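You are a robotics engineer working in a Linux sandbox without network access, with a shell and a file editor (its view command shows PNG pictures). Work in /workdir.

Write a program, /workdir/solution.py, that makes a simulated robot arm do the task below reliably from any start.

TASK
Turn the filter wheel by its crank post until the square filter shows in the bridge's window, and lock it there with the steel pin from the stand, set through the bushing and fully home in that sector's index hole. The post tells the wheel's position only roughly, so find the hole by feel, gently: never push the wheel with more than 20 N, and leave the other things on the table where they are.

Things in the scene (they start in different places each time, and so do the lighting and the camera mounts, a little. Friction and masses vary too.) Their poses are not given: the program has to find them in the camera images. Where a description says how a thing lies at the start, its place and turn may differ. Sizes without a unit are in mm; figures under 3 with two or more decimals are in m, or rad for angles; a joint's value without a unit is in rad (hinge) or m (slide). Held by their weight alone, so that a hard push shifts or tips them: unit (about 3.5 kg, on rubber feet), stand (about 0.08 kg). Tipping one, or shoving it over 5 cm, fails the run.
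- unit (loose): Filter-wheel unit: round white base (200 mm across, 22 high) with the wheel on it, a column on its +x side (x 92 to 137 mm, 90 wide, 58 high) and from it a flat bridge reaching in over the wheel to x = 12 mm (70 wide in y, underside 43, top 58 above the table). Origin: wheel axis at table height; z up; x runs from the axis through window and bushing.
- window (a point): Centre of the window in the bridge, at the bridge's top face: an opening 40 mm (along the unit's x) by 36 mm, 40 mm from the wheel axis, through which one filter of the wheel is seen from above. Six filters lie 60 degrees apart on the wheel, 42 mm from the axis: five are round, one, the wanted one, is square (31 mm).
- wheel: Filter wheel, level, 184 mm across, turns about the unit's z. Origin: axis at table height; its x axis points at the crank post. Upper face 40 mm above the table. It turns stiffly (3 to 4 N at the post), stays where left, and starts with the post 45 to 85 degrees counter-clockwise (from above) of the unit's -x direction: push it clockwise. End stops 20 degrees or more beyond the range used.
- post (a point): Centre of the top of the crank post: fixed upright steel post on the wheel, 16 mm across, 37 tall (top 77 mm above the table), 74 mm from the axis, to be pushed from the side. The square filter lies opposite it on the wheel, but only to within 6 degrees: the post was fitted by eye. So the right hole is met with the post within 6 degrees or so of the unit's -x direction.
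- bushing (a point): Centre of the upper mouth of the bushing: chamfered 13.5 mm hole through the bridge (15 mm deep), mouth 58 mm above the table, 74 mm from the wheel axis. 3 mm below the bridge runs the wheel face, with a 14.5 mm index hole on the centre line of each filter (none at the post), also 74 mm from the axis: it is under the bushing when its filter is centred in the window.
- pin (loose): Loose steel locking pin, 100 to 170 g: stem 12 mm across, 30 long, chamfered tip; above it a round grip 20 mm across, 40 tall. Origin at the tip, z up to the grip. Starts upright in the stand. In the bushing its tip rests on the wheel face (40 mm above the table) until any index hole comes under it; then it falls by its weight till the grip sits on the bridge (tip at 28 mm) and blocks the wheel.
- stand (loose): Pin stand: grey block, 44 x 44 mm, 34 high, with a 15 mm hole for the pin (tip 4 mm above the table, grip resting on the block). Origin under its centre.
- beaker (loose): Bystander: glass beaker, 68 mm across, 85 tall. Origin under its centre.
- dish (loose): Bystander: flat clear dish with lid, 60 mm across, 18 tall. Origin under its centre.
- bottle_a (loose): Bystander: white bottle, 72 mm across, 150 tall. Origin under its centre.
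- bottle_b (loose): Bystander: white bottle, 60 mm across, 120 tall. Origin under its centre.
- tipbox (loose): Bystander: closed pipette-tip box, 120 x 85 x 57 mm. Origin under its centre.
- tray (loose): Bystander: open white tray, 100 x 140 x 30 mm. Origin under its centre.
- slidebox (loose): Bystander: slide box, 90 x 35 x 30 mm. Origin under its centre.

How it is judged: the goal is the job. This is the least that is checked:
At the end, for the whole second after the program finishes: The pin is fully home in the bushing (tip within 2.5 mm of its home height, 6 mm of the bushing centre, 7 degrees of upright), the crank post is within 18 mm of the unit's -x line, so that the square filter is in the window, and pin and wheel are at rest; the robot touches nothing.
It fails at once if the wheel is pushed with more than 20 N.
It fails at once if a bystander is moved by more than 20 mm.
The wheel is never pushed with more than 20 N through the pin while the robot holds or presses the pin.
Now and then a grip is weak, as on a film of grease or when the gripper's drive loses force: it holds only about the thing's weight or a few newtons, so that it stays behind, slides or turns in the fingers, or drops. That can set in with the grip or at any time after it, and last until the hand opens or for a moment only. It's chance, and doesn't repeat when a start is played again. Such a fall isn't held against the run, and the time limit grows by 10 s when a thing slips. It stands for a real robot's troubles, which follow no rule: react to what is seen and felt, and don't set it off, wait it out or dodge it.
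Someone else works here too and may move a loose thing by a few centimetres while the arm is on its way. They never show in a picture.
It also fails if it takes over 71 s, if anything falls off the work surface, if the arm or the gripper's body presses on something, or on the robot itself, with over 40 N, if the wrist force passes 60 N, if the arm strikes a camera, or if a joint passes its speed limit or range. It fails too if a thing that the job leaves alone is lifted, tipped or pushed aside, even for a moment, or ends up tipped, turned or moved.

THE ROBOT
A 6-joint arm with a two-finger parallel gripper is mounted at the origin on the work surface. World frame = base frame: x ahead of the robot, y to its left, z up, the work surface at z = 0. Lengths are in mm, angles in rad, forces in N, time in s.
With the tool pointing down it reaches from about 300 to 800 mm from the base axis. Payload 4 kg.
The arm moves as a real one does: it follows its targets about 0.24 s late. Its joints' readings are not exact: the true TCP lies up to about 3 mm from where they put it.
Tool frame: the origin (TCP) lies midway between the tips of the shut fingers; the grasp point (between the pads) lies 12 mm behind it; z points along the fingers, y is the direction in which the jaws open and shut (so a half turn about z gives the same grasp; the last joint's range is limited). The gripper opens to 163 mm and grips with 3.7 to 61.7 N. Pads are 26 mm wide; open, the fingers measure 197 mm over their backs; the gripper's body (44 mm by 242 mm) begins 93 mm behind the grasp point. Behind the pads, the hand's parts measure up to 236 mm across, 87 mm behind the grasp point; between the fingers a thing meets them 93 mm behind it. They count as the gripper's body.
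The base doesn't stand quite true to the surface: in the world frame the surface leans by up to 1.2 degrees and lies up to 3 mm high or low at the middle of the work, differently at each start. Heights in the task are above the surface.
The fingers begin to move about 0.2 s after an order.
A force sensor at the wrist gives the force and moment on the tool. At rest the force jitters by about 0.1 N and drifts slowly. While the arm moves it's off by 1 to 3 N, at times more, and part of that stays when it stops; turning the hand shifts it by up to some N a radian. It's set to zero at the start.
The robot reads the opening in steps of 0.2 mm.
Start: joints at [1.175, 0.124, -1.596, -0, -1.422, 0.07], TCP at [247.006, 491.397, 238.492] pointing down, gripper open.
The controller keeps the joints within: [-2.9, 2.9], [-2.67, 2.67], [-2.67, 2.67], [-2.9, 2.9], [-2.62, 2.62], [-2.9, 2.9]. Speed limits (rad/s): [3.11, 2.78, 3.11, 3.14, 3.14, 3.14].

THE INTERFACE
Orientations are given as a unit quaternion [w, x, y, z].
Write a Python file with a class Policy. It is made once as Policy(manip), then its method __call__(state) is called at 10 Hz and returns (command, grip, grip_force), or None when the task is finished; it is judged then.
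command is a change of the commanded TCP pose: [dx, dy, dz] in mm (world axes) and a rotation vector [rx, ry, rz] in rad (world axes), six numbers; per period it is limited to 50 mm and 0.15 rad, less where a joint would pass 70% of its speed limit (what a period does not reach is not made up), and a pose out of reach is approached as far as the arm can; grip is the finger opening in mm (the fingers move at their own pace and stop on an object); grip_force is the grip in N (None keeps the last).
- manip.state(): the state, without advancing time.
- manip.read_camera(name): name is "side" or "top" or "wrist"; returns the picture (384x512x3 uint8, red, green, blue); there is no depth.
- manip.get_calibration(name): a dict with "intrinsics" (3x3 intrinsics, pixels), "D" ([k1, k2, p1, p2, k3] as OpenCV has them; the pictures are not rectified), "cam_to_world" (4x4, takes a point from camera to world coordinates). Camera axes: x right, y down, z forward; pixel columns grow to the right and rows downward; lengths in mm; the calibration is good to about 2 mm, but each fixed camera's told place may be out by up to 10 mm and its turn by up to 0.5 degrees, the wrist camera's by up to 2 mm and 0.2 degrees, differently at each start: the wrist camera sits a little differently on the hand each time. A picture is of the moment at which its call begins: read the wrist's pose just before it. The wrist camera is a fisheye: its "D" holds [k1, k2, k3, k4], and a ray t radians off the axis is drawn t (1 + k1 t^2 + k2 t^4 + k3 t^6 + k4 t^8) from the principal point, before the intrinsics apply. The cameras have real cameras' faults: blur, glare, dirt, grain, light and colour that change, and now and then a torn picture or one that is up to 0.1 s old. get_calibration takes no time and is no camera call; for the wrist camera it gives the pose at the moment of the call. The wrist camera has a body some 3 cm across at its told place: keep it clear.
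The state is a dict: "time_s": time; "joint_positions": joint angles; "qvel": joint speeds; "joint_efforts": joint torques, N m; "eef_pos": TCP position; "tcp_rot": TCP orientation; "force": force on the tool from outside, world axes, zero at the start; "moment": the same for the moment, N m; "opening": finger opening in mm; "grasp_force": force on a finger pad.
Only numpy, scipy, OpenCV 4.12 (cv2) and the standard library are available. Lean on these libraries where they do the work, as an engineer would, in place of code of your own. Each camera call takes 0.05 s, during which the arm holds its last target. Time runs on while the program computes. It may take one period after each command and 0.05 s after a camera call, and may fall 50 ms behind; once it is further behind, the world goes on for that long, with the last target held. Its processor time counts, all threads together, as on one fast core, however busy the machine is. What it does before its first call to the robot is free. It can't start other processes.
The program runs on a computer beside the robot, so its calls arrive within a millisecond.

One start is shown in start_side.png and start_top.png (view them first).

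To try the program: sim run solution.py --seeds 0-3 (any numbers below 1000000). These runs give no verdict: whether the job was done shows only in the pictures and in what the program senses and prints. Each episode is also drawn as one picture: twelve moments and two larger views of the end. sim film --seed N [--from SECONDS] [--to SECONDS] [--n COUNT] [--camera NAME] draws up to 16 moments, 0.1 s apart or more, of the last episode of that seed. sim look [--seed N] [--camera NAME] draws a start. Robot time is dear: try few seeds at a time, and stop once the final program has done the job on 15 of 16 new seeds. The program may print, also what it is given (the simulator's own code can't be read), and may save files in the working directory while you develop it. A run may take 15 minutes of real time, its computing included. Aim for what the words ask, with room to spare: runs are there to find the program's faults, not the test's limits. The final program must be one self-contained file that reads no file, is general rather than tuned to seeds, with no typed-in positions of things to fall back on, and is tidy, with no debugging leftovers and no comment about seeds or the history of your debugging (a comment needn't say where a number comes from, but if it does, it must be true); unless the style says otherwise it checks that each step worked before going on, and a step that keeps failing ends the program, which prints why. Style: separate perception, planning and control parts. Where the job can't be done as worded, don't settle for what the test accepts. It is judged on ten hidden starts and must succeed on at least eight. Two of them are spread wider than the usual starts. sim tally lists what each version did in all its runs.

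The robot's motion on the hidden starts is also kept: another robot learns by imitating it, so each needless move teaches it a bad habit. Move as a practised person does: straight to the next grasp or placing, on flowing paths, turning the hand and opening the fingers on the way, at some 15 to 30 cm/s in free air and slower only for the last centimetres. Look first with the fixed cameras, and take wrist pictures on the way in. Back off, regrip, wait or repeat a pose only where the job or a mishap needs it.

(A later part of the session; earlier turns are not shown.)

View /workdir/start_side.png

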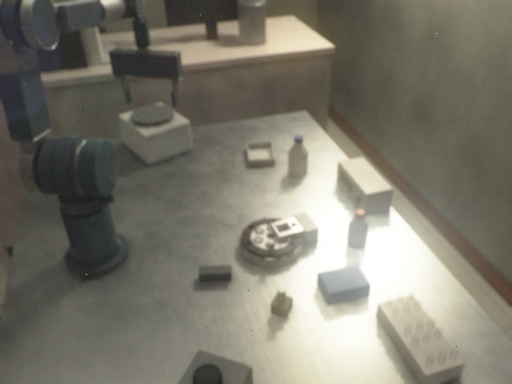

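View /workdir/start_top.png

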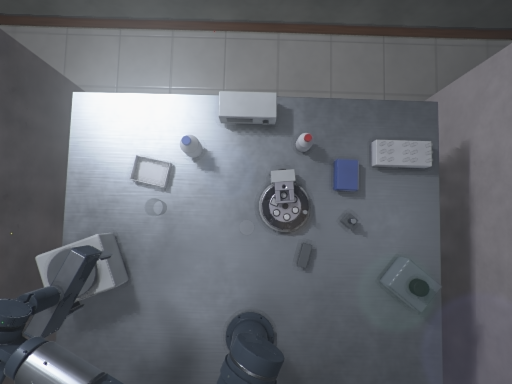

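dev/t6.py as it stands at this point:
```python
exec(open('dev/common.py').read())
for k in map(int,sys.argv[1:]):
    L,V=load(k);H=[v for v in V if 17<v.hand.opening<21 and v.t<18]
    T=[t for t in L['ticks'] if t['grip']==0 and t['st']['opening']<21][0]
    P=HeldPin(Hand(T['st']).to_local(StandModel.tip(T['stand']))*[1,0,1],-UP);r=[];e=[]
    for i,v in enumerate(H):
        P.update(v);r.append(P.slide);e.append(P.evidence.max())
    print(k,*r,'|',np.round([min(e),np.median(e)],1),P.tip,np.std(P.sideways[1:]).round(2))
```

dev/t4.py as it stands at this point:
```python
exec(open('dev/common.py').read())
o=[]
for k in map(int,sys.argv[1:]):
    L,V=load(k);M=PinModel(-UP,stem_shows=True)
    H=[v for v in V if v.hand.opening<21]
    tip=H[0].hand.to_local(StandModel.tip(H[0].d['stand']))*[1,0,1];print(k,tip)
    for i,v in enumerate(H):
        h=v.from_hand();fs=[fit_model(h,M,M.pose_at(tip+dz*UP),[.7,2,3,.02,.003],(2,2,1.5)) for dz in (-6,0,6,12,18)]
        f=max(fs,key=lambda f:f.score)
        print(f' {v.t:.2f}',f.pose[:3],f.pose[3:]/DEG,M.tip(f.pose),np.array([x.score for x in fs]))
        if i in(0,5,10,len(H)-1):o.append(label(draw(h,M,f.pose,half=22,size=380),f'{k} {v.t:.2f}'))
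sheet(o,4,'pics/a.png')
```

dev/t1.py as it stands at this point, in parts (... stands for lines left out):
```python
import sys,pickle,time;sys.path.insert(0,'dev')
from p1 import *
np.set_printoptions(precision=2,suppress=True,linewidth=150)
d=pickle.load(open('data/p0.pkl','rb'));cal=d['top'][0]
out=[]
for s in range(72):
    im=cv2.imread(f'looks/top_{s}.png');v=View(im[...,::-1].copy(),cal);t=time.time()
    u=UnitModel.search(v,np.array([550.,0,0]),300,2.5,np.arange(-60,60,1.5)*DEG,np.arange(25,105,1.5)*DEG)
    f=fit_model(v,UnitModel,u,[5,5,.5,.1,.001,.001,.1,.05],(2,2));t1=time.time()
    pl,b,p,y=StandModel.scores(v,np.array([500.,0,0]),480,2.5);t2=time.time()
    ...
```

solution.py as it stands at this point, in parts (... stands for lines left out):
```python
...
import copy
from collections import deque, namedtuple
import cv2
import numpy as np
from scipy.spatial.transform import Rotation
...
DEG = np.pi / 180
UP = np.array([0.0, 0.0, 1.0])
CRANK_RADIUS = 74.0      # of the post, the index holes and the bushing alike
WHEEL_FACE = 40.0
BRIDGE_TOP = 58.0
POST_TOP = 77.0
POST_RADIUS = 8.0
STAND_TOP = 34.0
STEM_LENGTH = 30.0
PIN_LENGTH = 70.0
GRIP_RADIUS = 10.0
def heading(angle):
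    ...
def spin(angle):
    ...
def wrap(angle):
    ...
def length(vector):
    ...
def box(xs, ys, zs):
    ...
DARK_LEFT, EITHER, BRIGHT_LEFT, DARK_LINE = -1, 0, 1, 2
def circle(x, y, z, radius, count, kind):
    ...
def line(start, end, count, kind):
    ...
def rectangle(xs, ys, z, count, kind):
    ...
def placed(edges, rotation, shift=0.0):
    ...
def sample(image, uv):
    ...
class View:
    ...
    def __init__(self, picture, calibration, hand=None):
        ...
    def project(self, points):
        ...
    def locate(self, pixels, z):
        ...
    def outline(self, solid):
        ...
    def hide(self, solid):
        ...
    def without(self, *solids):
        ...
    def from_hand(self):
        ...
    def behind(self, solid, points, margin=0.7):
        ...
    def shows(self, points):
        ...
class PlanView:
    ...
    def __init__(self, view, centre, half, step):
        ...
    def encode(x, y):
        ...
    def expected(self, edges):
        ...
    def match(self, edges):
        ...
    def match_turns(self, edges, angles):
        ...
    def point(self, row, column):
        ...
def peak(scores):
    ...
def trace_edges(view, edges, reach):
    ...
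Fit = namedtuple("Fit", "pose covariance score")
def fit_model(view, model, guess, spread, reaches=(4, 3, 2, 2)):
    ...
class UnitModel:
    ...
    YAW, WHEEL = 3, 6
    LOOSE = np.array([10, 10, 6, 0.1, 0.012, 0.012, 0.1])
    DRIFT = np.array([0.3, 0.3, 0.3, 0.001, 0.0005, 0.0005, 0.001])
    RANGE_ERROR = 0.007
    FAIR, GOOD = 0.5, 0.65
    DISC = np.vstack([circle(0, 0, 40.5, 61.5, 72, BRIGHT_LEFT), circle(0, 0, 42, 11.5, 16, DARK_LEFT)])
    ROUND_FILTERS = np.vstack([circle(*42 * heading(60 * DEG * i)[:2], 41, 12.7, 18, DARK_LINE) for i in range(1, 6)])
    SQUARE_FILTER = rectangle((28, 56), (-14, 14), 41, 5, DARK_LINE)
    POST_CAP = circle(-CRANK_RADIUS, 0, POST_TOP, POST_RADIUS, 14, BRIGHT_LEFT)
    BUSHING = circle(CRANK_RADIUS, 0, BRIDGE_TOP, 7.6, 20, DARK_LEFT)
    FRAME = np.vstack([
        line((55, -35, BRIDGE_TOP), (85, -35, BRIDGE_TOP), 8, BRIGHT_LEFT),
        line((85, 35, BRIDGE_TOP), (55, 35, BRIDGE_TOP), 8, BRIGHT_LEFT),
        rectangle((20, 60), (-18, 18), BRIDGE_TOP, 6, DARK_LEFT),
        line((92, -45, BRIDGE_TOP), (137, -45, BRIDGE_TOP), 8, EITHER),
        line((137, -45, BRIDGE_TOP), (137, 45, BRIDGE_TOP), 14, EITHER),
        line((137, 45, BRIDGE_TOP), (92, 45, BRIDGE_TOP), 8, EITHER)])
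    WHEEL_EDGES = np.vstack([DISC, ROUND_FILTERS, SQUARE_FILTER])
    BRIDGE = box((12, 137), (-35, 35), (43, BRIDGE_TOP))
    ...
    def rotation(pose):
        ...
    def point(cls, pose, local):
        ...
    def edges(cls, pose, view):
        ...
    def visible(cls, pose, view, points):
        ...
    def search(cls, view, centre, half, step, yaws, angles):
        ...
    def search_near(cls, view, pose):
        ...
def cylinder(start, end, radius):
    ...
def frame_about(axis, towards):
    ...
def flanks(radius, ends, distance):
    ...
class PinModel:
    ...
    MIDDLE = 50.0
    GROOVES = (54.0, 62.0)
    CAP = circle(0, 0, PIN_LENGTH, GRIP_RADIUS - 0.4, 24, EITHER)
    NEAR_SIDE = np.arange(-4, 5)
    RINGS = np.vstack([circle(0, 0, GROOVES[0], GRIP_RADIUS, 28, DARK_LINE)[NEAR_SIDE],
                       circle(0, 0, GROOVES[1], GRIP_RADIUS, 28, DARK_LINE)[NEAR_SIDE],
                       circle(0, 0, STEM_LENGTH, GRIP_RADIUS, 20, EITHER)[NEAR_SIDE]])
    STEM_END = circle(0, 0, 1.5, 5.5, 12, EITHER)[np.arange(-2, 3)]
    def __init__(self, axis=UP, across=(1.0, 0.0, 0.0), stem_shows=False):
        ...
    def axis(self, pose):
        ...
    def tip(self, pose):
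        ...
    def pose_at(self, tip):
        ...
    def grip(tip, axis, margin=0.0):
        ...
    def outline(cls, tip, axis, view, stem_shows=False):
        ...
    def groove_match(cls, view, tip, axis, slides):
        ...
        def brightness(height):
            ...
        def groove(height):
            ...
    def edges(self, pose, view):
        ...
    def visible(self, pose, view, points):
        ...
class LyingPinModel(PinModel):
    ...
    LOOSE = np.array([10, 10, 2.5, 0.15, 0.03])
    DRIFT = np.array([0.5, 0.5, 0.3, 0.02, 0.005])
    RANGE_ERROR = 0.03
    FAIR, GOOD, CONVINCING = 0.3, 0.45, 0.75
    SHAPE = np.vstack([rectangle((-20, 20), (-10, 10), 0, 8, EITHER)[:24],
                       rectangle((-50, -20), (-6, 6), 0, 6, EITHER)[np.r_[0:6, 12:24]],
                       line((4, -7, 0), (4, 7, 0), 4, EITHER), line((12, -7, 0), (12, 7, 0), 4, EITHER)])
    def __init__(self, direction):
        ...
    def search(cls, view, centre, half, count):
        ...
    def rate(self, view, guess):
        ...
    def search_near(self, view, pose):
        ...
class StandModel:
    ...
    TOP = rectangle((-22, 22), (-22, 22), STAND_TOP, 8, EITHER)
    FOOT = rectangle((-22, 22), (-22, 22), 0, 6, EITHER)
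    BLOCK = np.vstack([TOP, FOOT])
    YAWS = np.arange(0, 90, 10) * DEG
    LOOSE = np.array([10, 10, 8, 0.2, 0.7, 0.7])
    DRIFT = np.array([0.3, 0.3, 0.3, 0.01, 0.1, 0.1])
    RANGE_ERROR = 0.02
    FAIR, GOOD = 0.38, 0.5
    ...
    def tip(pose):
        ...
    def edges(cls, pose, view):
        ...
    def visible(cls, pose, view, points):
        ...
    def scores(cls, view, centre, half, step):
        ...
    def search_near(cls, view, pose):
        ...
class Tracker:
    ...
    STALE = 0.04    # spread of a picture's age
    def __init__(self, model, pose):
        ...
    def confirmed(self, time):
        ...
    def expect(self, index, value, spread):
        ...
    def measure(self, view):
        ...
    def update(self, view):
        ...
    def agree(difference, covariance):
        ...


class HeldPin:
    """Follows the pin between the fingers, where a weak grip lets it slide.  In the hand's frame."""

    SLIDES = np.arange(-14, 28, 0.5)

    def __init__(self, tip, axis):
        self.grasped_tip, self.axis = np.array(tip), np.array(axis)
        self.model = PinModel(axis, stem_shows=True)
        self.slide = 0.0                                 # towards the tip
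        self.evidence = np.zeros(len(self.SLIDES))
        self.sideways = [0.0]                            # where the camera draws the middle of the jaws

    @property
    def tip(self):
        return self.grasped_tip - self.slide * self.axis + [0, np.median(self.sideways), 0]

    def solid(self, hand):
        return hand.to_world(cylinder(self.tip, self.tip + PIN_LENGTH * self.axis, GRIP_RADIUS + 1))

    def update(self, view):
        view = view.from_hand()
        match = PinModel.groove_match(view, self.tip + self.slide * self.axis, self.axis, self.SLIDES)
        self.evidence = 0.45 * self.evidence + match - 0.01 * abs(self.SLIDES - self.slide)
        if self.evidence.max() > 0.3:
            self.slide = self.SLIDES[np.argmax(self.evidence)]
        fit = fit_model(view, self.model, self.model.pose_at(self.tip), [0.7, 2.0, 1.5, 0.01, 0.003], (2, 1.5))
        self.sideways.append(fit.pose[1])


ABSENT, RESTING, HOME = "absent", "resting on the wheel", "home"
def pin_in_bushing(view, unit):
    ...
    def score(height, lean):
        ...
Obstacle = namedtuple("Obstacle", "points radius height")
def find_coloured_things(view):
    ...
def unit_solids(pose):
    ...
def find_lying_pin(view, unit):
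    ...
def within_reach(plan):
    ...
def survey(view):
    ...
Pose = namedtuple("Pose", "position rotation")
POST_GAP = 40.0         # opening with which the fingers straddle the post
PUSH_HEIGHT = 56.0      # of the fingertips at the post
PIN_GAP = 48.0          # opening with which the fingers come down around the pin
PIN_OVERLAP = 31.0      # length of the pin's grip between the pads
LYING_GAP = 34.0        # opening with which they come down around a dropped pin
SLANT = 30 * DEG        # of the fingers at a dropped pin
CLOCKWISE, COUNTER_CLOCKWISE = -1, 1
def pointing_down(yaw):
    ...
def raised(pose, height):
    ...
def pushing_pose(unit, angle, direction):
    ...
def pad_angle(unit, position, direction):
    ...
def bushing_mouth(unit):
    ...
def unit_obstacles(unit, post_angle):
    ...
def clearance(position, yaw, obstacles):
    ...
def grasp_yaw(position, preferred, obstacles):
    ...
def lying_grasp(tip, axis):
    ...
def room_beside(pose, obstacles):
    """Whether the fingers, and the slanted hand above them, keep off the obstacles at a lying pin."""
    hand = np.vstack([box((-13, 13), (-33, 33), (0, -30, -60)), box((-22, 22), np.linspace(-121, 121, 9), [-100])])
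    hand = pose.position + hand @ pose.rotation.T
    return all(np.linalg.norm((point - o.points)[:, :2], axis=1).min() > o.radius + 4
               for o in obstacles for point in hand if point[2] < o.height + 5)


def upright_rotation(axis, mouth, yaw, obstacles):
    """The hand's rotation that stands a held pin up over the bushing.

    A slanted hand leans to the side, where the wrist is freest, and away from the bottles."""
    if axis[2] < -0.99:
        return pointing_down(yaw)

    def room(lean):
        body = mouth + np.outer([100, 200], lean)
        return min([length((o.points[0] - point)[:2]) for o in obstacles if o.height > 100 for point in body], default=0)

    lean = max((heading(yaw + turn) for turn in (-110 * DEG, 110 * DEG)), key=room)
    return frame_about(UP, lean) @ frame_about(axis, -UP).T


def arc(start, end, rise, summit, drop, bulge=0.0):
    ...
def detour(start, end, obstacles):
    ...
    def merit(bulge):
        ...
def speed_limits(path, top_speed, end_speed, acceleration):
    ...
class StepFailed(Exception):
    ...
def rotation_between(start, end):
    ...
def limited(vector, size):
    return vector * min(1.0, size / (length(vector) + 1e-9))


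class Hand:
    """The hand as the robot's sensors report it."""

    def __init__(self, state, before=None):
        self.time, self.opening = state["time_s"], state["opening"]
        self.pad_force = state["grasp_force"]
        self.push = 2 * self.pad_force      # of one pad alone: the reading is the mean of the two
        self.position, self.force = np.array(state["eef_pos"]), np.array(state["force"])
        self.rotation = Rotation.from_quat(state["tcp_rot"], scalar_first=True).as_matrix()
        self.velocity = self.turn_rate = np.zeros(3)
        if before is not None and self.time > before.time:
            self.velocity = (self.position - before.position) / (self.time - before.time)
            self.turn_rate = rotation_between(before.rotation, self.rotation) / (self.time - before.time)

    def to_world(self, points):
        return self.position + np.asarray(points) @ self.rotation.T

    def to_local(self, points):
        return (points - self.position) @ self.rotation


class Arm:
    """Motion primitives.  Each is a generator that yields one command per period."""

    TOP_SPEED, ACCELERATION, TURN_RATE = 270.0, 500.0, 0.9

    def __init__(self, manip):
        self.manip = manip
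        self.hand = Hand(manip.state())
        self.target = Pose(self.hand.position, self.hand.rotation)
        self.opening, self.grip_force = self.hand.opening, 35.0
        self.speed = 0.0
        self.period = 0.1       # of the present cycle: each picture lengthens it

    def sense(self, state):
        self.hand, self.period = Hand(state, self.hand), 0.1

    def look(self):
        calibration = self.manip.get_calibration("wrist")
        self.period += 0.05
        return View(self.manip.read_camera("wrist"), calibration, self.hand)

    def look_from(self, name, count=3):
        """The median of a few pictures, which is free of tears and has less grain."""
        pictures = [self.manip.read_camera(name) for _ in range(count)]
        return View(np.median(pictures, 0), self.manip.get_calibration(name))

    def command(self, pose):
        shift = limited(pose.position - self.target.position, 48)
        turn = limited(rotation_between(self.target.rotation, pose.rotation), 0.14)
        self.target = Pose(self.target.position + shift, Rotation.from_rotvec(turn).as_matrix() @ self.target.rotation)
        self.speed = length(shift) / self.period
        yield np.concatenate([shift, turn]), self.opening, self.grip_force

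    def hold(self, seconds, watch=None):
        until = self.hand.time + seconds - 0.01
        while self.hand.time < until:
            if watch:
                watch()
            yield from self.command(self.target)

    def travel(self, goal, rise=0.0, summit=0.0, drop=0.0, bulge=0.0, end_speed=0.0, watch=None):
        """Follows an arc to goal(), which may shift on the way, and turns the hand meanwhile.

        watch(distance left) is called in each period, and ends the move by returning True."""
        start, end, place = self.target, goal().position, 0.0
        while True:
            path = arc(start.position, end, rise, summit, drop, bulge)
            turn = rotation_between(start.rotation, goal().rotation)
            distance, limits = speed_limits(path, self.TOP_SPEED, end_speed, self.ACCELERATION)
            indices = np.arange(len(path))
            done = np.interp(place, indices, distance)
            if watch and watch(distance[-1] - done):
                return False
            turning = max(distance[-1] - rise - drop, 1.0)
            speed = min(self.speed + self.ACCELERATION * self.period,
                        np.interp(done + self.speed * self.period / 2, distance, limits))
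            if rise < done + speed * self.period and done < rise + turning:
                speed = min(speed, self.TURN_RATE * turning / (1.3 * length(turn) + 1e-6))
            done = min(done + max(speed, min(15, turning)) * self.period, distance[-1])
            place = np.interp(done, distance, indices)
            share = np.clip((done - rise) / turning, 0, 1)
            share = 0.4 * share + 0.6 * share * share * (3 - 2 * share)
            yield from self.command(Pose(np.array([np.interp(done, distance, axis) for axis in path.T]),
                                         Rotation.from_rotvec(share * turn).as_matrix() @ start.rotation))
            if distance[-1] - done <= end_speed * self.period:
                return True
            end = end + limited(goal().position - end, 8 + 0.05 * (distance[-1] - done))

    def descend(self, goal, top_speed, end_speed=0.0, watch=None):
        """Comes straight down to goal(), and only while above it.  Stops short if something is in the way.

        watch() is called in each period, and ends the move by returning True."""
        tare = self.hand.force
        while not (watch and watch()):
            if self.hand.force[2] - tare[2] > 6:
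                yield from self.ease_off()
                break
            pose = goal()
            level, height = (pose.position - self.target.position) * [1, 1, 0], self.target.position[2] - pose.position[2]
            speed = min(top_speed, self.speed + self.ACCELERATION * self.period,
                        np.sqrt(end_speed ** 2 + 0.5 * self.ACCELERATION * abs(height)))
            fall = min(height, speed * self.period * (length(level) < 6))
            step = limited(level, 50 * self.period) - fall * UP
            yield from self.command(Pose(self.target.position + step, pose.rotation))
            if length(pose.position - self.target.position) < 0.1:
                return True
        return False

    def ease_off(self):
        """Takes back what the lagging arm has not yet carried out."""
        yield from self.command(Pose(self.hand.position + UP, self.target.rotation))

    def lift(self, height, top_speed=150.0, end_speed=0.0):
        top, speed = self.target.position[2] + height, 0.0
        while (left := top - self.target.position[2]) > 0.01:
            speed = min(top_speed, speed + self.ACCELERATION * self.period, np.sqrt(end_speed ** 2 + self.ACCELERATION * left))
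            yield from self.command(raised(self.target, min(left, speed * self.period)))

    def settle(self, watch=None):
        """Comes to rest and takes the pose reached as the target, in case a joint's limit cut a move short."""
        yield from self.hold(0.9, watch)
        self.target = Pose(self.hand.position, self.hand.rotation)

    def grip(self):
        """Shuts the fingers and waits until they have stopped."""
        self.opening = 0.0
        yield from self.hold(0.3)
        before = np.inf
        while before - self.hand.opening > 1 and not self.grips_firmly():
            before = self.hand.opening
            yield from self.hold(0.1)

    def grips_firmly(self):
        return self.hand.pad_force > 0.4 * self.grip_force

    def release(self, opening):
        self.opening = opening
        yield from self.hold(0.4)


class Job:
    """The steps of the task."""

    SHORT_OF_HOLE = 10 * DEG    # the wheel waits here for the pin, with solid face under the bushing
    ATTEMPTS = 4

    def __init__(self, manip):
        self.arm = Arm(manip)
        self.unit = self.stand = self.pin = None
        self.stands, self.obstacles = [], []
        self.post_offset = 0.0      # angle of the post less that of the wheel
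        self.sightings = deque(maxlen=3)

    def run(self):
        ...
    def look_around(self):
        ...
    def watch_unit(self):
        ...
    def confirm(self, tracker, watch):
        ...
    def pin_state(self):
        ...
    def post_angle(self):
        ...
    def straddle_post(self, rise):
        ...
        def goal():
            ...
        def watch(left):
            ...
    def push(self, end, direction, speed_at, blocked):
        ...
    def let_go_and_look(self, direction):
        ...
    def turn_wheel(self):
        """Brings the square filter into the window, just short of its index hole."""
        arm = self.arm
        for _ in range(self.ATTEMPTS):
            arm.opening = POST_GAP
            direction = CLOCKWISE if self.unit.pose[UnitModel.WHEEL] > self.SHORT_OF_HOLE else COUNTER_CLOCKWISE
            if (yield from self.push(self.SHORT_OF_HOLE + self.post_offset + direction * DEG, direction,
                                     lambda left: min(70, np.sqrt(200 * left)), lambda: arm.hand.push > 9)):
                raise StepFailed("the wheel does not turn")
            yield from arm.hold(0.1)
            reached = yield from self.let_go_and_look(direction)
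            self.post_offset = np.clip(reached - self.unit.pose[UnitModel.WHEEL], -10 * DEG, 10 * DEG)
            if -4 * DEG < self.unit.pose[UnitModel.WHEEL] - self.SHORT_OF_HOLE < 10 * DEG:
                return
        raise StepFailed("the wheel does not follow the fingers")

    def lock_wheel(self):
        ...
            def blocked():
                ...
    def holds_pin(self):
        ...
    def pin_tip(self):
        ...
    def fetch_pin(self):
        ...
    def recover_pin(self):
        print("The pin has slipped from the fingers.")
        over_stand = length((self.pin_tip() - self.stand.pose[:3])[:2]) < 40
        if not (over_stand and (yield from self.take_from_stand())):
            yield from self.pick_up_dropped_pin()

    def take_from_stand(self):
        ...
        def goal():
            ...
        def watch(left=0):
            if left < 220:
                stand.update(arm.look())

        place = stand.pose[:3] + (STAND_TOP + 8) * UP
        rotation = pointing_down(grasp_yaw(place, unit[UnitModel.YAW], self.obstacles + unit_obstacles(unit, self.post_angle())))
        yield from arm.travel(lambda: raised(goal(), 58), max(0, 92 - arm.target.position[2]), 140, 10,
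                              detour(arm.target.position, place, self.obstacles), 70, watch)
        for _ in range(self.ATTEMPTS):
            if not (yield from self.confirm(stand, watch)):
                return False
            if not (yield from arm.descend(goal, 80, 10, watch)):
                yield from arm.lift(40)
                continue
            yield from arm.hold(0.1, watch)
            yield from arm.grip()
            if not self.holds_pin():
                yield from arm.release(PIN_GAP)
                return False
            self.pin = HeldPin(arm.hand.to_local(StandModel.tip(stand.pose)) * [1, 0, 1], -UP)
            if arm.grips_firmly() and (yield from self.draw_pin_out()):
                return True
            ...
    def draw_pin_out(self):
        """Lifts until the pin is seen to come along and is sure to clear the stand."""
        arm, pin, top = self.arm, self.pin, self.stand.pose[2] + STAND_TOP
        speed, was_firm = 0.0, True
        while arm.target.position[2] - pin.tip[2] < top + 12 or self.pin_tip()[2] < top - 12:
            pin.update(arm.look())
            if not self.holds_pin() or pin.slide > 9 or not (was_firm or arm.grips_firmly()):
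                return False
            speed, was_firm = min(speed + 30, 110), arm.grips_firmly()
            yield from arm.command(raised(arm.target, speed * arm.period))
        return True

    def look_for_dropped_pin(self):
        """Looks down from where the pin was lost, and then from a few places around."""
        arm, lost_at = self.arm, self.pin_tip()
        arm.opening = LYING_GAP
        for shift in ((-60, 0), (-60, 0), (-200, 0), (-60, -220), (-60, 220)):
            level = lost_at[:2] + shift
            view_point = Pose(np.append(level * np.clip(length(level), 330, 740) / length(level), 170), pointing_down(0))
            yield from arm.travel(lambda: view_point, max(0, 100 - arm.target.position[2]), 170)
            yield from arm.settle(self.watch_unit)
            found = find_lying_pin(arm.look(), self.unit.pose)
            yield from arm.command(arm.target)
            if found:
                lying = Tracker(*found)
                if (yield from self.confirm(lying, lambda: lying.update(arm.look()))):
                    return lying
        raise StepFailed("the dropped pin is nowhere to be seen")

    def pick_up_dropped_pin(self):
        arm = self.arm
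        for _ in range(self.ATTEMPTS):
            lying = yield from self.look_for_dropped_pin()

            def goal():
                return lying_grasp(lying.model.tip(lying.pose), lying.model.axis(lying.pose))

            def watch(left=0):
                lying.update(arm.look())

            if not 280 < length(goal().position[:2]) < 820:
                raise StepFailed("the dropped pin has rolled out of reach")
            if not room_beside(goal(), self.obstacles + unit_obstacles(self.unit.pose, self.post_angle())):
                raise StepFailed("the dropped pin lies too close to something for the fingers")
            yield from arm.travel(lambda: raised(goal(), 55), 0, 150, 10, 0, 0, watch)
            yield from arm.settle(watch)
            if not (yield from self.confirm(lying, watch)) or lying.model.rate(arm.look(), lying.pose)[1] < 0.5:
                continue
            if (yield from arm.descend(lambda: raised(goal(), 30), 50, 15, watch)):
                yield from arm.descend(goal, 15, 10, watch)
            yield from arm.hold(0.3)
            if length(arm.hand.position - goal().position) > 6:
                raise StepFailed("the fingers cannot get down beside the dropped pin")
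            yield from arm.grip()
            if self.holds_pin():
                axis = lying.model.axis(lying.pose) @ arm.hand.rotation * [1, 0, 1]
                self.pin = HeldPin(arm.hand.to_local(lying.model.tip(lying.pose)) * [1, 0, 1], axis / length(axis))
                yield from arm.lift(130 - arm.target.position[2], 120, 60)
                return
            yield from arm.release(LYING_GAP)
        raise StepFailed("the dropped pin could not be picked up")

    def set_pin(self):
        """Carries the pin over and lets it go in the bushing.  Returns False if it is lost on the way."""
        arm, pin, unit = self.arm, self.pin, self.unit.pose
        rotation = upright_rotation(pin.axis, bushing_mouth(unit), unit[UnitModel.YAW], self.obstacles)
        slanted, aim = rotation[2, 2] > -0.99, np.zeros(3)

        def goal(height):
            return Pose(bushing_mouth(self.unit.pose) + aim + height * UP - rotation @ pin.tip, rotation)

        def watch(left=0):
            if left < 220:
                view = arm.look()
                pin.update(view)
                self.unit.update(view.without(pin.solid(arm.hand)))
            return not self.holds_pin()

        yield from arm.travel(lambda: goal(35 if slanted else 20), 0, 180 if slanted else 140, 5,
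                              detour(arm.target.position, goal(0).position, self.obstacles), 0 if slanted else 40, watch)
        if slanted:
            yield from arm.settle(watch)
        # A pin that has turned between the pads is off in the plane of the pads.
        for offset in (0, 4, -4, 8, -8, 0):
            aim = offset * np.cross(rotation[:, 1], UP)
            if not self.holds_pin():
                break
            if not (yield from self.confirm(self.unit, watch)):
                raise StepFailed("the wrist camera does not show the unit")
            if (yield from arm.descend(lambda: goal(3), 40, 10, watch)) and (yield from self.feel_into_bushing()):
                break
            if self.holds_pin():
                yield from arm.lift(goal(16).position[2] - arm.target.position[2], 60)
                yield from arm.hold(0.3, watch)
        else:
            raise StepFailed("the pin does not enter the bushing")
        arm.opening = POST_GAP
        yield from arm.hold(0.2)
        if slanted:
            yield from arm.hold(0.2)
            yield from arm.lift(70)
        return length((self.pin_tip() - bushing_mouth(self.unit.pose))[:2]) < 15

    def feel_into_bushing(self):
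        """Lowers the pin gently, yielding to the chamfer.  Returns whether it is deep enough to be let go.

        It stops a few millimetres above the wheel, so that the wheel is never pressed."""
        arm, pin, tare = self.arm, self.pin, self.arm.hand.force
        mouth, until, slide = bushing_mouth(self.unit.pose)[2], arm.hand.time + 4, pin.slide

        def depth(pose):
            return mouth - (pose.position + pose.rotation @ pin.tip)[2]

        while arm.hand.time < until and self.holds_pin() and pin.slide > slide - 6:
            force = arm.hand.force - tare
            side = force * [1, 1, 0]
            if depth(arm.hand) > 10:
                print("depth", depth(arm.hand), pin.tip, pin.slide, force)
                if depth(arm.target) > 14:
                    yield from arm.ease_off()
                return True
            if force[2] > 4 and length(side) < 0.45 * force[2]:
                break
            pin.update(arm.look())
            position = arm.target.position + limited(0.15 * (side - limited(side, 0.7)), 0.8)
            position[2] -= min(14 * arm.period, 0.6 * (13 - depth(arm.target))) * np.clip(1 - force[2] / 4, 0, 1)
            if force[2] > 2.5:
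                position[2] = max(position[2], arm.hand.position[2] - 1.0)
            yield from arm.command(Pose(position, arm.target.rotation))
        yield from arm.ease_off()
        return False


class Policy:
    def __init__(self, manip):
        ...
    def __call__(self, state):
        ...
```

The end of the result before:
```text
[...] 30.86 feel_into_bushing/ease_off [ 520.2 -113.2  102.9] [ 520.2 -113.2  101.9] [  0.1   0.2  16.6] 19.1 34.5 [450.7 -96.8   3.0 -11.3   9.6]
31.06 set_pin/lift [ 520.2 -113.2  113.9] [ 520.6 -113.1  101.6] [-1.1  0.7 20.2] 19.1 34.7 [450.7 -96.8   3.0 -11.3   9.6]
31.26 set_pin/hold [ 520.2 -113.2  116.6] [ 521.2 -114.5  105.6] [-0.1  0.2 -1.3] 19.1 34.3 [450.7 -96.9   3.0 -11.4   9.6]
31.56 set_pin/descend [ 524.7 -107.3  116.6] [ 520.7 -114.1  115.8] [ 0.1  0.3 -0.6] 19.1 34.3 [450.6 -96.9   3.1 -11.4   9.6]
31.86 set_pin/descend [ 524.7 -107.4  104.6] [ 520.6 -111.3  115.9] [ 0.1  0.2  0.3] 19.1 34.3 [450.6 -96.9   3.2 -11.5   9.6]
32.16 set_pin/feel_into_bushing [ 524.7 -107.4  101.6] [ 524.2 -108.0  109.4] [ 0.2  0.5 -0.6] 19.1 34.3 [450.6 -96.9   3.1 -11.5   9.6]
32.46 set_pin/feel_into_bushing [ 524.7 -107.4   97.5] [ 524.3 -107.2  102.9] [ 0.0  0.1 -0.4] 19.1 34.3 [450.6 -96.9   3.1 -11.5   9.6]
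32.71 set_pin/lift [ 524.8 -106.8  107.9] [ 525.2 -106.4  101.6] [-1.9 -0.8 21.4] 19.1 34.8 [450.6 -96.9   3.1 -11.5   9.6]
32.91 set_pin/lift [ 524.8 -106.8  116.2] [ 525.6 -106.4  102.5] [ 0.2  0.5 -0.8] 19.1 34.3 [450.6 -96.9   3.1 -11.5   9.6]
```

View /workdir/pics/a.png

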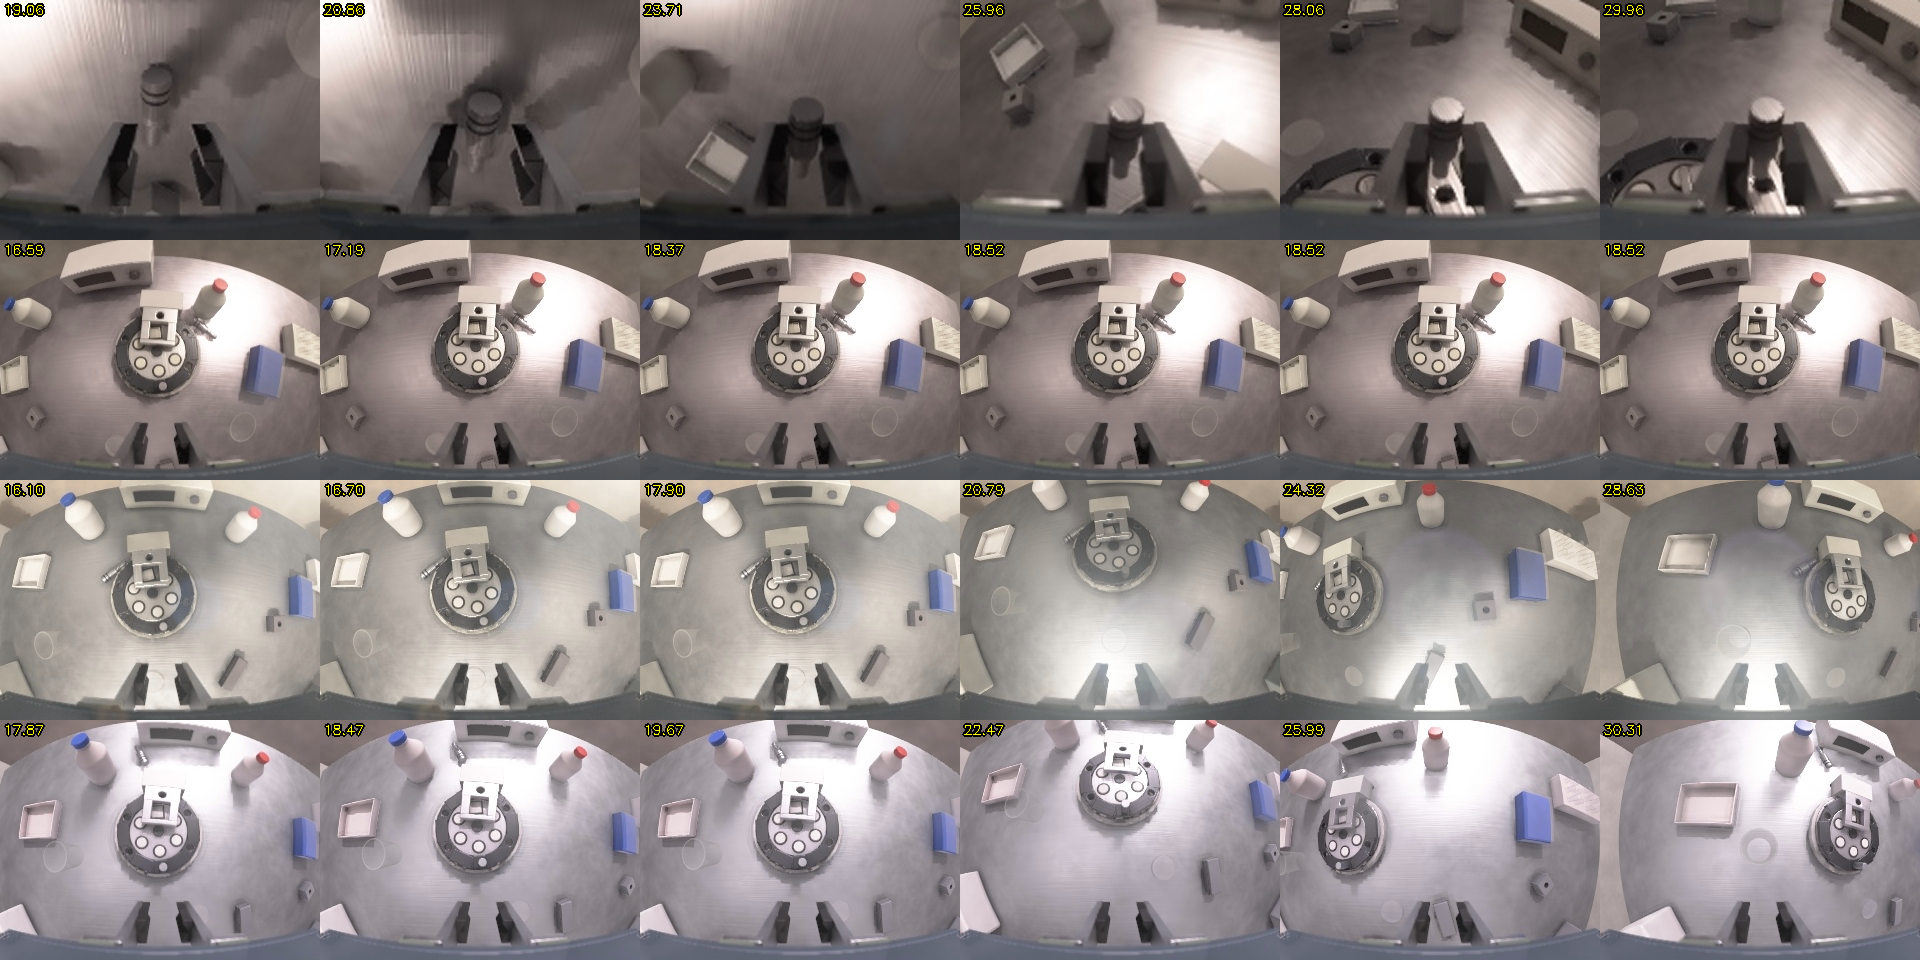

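```bash
cd /workdir; python3 -c "
exec(open('dev/common.py').read())
o=[]
L,V=load(26)
M=LyingPinModel(np.radians(-90))
for t in (17.5,18.4,19,19.9,20.86):
    v=at(V,t);F=LyingPinModel.search(v,np.array([534,110,11.]),70,4);m,p,s=max(F,key=lambda x:x[2]);print(t,m.tip(p),m.axis(p),s,v.hand.position);o.append(draw(v,m,p,half=28,size=400))
ax=np.array([np.cos(SLANT),0,-np.sin(SLANT)]);M=PinModel(ax,(0,0,1),True)
for t in (25.5,26.5,27.7,28.66,29.96):
    v=at(V,t);h=v.from_hand();f=max([fit_model(h,M,M.pose_at(np.array([-35,0,20.5])+[d,0,0]),[3,2,3,.05,.003],(3,2,1.5)) for d in (-4,0,4)],key=lambda f:f.score);print(t,M.tip(f.pose),f.pose[3:]/DEG,f.score);o.append(draw(h,M,f.pose,half=28,size=400))
for t in (25.5,26.5,27.7,28.66,29.96):
    v=at(V,t);f=fit_model(v,UnitModel,v.d['unit'],UnitModel.LOOSE);print(t,f.pose,bushing_mouth(f.pose),bushing_mouth(v.d['unit']),f.score);o.append(draw(v,UnitModel,v.d['unit'],size=400))
sheet(o,5,'pics/a.png')
for k in list(range(9,30)):
    L,V=load(k);T=[t for t in L['ticks'] if t['grip']==0];p0=[t for t in T if t['st']['opening']<21][0]['st']['eef_pos'];r=p0*[1,1,0]/length(p0[:2])
    print(k,round(length(p0[:2])),[(round((t['st']['eef_pos']-p0)[2]),round(float((t['st']['eef_pos']-p0)@r),1)) for t in T[:16] if 0.5<(t['st']['eef_pos']-p0)[2]<32 and t['st']['opening']<21])
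"
```

View /workdir/pics/a.png

```text
17.5 [555.99 146.37  11.26] [-0.35 -0.94 -0.  ] 0.43043283 [530.11 119.26  67.01]
18.4 [532.65 166.23  11.33] [ 0.01 -1.   -0.  ] 0.43565765 [530.21 119.24  65.65]
19 [534.55 173.77  10.97] [ 0.01 -1.    0.  ] 0.3033428 [530.49 119.38  41.56]
19.9 [546.47 158.66  10.66] [-0.18 -0.98  0.  ] 0.73038757 [534.18 118.22  29.17]
20.86 [593.85 100.96  10.95] [-0.63 -0.77 -0.  ] 0.17628656 [534.55 119.22  15.83]
25.5 [-34.18   1.13  20.4 ] [-0.92 -0.  ] 0.4397899551588491
26.5 [-34.34   0.86  20.82] [-0.87 -0.  ] 0.4753583858280129
27.7 [-34.46   1.06  21.13] [-0.88  0.  ] 0.48831267620936086
28.66 [-34.61   0.91  20.72] [-0.55 -0.  ] 0.4652242624212587
29.96 [-34.58   0.91  20.82] [-0.65 -0.  ] 0.45784147028059896
25.5 [450.76 -96.26   1.31  -0.21  -0.01  -0.     0.17] [ 523.57 -111.51   58.81] [ 523.   -112.45   60.18] 0.7499050649544421
26.5 [450.2  -97.54   2.34  -0.18  -0.01  -0.     0.17] [ 523.4  -110.52   59.91] [ 523.57 -112.38   59.93] 0.7240094133605385
27.7 [451.97 -98.26   3.91  -0.17  -0.01  -0.     0.18] [ 525.29 -110.51   61.48] [ 523.92 -111.75   60.82] 0.7403256788396533
28.66 [450.54 -97.18   3.43  -0.21  -0.01  -0.     0.17] [ 523.49 -112.2    60.82] [ 523.82 -111.28   60.83] 0.6976696998392163
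29.96 [450.68 -96.77   2.68  -0.21  -0.01  -0.     0.18] [ 523.68 -111.7    60.02] [ 523.71 -111.34   60.75] 0.6691218825008676
9 551 [(2, -2.0), (6, -2.9), (13, -2.5), (25, -1.3)]
10 547 [(2, -2.0), (5, -3.0), (13, -3.0), (25, -1.7)]
11 649 [(1, -1.9), (5, -2.9), (13, -2.6), (25, -1.3)]
12 520 [(2, -1.9), (6, -3.0), (13, -2.8), (25, -1.5)]
13 546 [(2, -1.9), (6, -2.9), (13, -2.6), (25, -1.4)]
14 636 [(1, -2.0), (5, -3.0), (13, -2.7), (25, -1.4)]
15 575 [(2, -2.0), (5, -3.0), (13, -2.7), (25, -1.4)]
16 673 [(1, -1.9), (5, -2.9), (13, -2.5), (25, -1.2)]
17 596 [(2, -1.9), (5, -2.9), (13, -2.9), (25, -1.6)]
18 653 [(1, -1.9), (5, -2.9), (12, -2.7), (31, -0.3)]
19 652 [(1, -2.0), (5, -2.9), (13, -2.6), (25, -1.3)]
20 693 [(1, -1.9), (5, -2.8), (13, -2.4), (25, -1.2)]
21 547 [(2, -2.0), (6, -2.9), (13, -2.6), (25, -1.4)]
22 640 [(1, -1.9), (5, -2.9), (13, -2.7), (25, -1.4)]
23 656 [(2, -2.5), (12, -2.5), (27, -0.5), (1, -2.8)]
24 704 [(2, -2.6), (12, -2.2), (27, -0.4)]
25 520 [(5, -3.1), (17, -1.3), (18, 1.5), (10, -1.3), (1, 1.2)]
26 612 [(4, -3.1), (16, -2.2)]
27 546 [(4, -3.1), (16, -2.1)]
28 590 [(4, -3.0), (16, -2.2)]
29 614 [(4, -3.0), (16, -2.2)]
```

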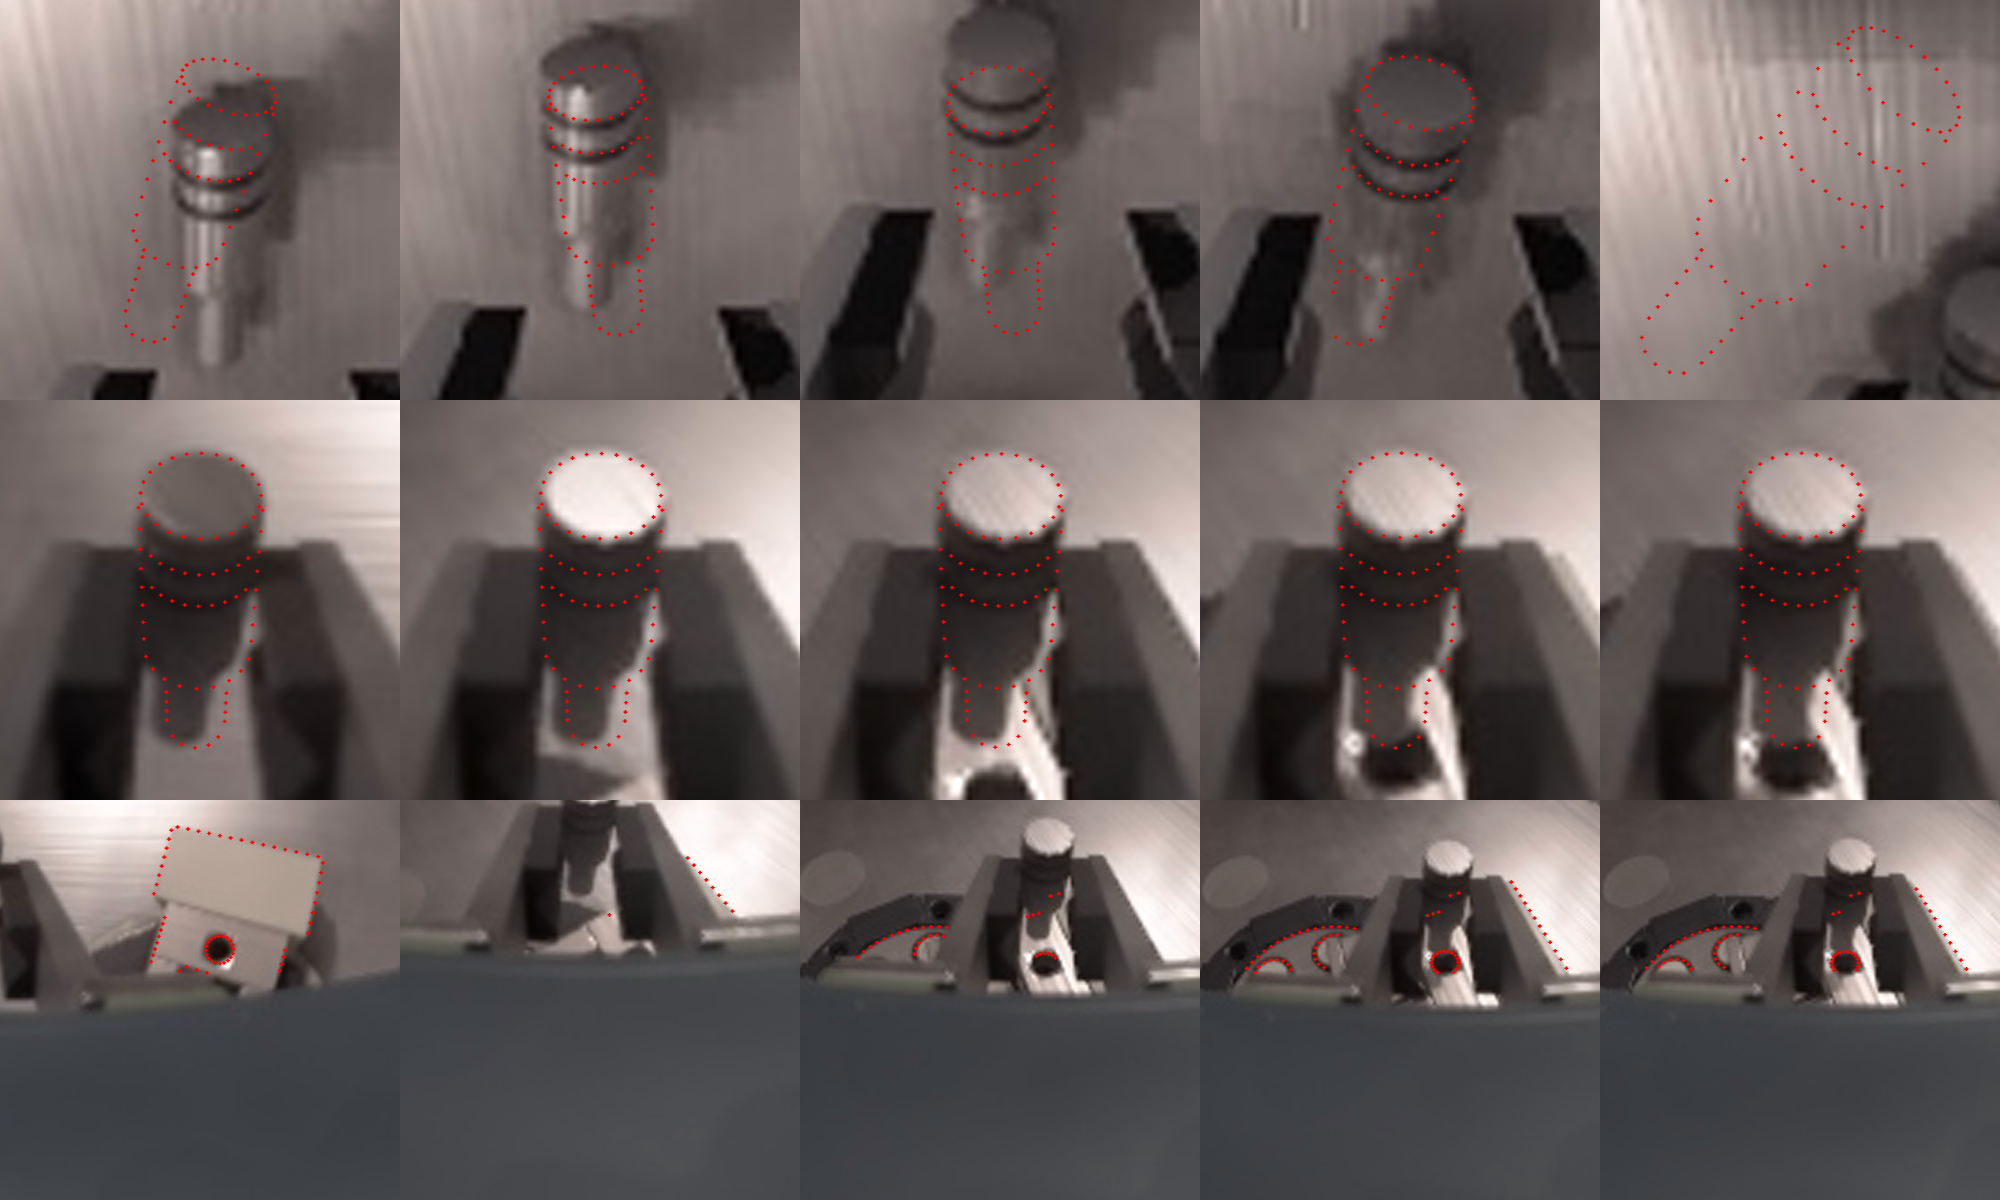

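```bash
cd /workdir; python3 - <<'E'
exec(open('dev/ed.py').read())
between("    def __init__(self, tip, axis):\n        self.grasped_tip","    def solid(self, hand)",'''    def __init__(self, tip, axis):
        self.model, self.axis = PinModel(axis, stem_shows=True), np.array(axis)
        self.grasped = self.model.pose_at(tip)
        self.slide = 0.0                # towards the tip
        self.evidence = np.zeros(len(self.SLIDES))
        self.sideways = [np.zeros(5)]   # shifts and skews across the jaws, as the camera sees them
        self.slanted = axis[2] > -0.99  # then the pads hold only a short length, and let it skew

    @property
    def pose(self):
        return self.grasped + np.median(self.sideways, 0) - [*(self.slide * self.axis), 0, 0]

    @property
    def tip(self):
        return self.model.tip(self.pose)

''')
rep('''        fit = fit_model(view, self.model, self.model.pose_at(self.tip), [0.7, 2.0, 1.5, 0.01, 0.003], (2, 1.5))
        self.sideways.append(fit.pose[1])
''','''        fit = fit_model(view, self.model, self.pose, [0.7, 2.0, 1.5, 0.01, 0.08 if self.slanted else 0.001], (3, 2, 1.5))
        self.sideways.append(fit.pose * [0, 1, 0, 0, 1])
''')
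rep("def upright_rotation(axis, mouth, yaw, obstacles):","def upright_rotation(pin, mouth, yaw, obstacles):")
rep("    if axis[2] < -0.99:\n        return pointing_down(yaw)","    if not pin.slanted:\n        return pointing_down(yaw)")
rep("frame_about(axis, -UP).T","frame_about(pin.axis, -UP).T")
rep('''        speed, was_firm = 0.0, True
''','''        speed, was_firm = 0.0, True
        # As its joints reverse, the hand strays some 3 mm towards the base, which would drag the stand.
        line_up = arm.target.position[:2] * (1 + 2.2 / length(arm.target.position[:2]))
''')
rep('''            yield from arm.command(raised(arm.target, speed * arm.period))
''','''            yield from arm.command(Pose(np.append(line_up, arm.target.position[2] + speed * arm.period), arm.target.rotation))
''')
between("    def set_pin(self):","    def feel_into_bushing",'''    def set_pin(self):
        """Carries the pin over and lets it go in the bushing.  Returns False if it is lost on the way."""
        arm, pin, unit = self.arm, self.pin, self.unit.pose
        rotation = upright_rotation(pin, bushing_mouth(unit), unit[UnitModel.YAW], self.obstacles)
        aim = np.zeros(3)

        def goal(height):
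            return Pose(bushing_mouth(self.unit.pose) + aim + height * UP - rotation @ pin.tip, rotation)

        def watch(left=0):
            if not self.holds_pin():
                return True
            self.last_held_at = self.pin_tip()
            if left < 220:
                view = arm.look()
                pin.update(view)
                self.unit.update(view.without(pin.solid(arm.hand)))
            return False

        bulge = detour(arm.target.position, goal(0).position, self.obstacles)
        if pin.slanted:
            yield from arm.travel(lambda: goal(35), summit=180, drop=5, bulge=bulge, watch=watch)
            yield from arm.settle(watch)
        else:
            yield from arm.travel(lambda: goal(20), summit=140, drop=5, bulge=bulge, end_speed=40, watch=watch)
        for along_pads, across_jaws in self.AIMS:
            aim = along_pads * np.cross(rotation[:, 1], UP) + across_jaws * rotation[:, 1]
            if not (yield from self.confirm(self.unit, watch)) and self.holds_pin():
                raise StepFailed("the wrist camera does not show the unit")
            entered = (yield from arm.descend(lambda: goal(3), 40, 10, watch)) and (yield from self.feel_into_bushing())
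            if entered or not self.holds_pin():
                break
            yield from arm.lift(goal(16).position[2] - arm.target.position[2], 60)
            yield from arm.hold(0.3, watch)
        else:
            raise StepFailed("the pin does not enter the bushing")
        arm.opening = POST_GAP
        yield from arm.hold(0.2)
        if pin.slanted:
            yield from arm.hold(0.2)
            yield from arm.lift(70)
        return length((self.last_held_at - bushing_mouth(self.unit.pose))[:2]) < 12

''')
rep("    ATTEMPTS = 4\n","    AIMS = ((0, 0), (4, 0), (-4, 0), (0, 3.5), (0, -3.5), (8, 0), (-8, 0))   # tried in turn at the bushing\n    ATTEMPTS = 4\n")
rep("length((self.pin_tip() - self.stand.pose[:3])[:2]) < 40","length((self.last_held_at - self.stand.pose[:3])[:2]) < 20")
rep("arm, lost_at = self.arm, self.pin_tip()","arm = self.arm")
rep("level = lost_at[:2] + shift","level = self.last_held_at[:2] + shift")
rep('''[1, 0, 1], -UP)
''','''[1, 0, 1], -UP)
            self.last_held_at = self.pin_tip()
''')
rep("self.unit = self.stand = self.pin = None","self.unit = self.stand = self.pin = self.last_held_at = None")
save()
E
python3 -c "
exec(open('dev/common.py').read())
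L,V=load(26)
P=HeldPin(np.array([-34.6,0,20.5]),np.array([np.cos(SLANT),0,-np.sin(SLANT)]))
for v in V:
    if 23<v.t<29:P.update(v)
print(P.tip,P.pose)
d=pickle.load(open('data/p0.pkl','rb'))
a=cv2.resize(d['top'][1][200:340,0:512,::-1],None,fx=3,fy=3,interpolation=cv2.INTER_CUBIC)
T=View(d['top'][1],d['top'][0]);S=View(d['side'][1],d['side'][0])
o=[]
for v in (T,S):
    im=cv2.resize(v.picture[...,::-1],None,fx=2,fy=2,interpolation=cv2.INTER_CUBIC);o.append(im)
cv2.imwrite('pics/a.png',np.hstack(o))
"; python3 dev/t6.py 4 12 13 14 15 17 19 21 | cut -c1-20,60-
```

View /workdir/pics/a.png

```text
[-34.07  -3.09  20.2 ] [ 9.13  0.21 -4.75  0.   -0.07]
4 1.0 1.0 1.0 1.0 1..0 1.0 1.0 1.0 1.0 1.5 3.0 4.0 4.5 4.5 | [1.3 2.4] [-0.33  0.13 47.37] 0.14
12 5.0 5.0 5.0 5.0 55.0 5.0 5.0 5.0 5.0 5.0 5.0 | [1.5 2.9] [-0.15 -0.7  44.45] 0.29
13 4.0 4.0 4.0 4.0 4.7] [-0.01 -0.86 43.47] 0.38
14 3.5 3.5 3.5 3.5 3.  2.1] [ 0.    0.97 43.54] 0.38
15 1.0 1.0 1.0 1.0 10.5 0.5 0.5 0.5 0.5 | [1.3 3. ] [-0.38  1.5  40.38] 0.58
17 0.0 -0.5 0.0 0.0  0.0 0.0 0.0 0.0 0.0 0.0 | [1.5 3.1] [ 0.32  0.79 39.83] 0.31
19 1.0 1.0 1.0 1.0 11.0 1.0 1.0 1.0 1.0 | [1.3 2.8] [ 0.01 -1.42 40.93] 0.57
21 1.0 1.0 1.0 1.0 11.0 1.0 1.0 1.0 1.0 1.0 | [1.5 2.9] [-0.38 -0.22 41.28] 0.12
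```

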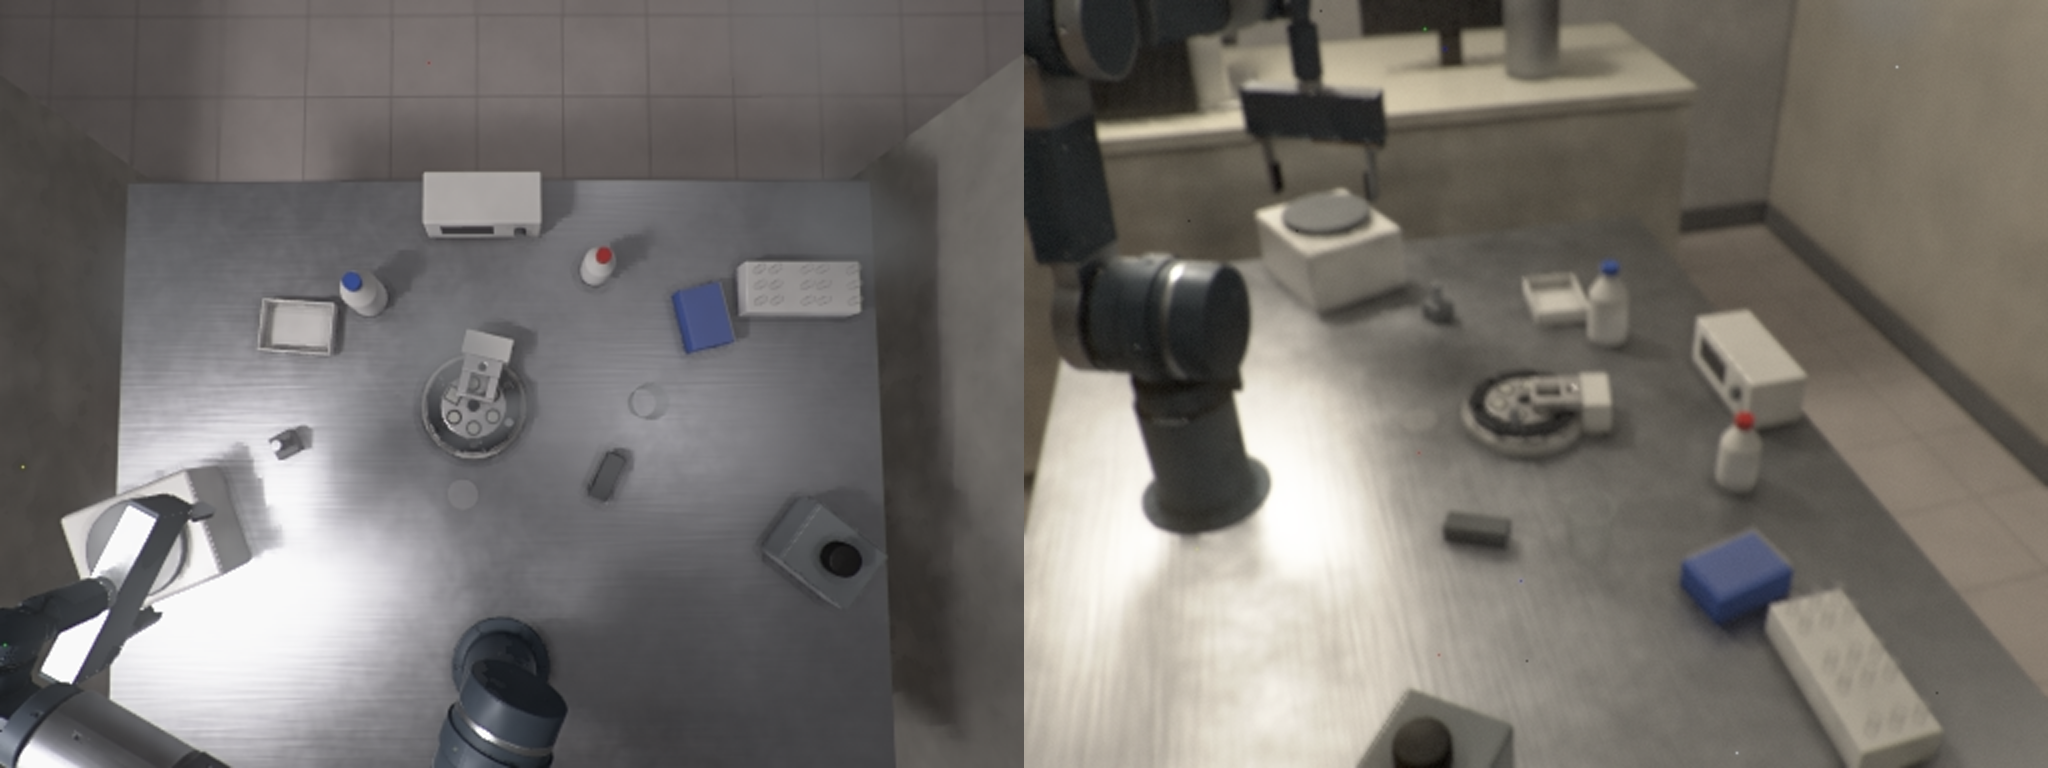

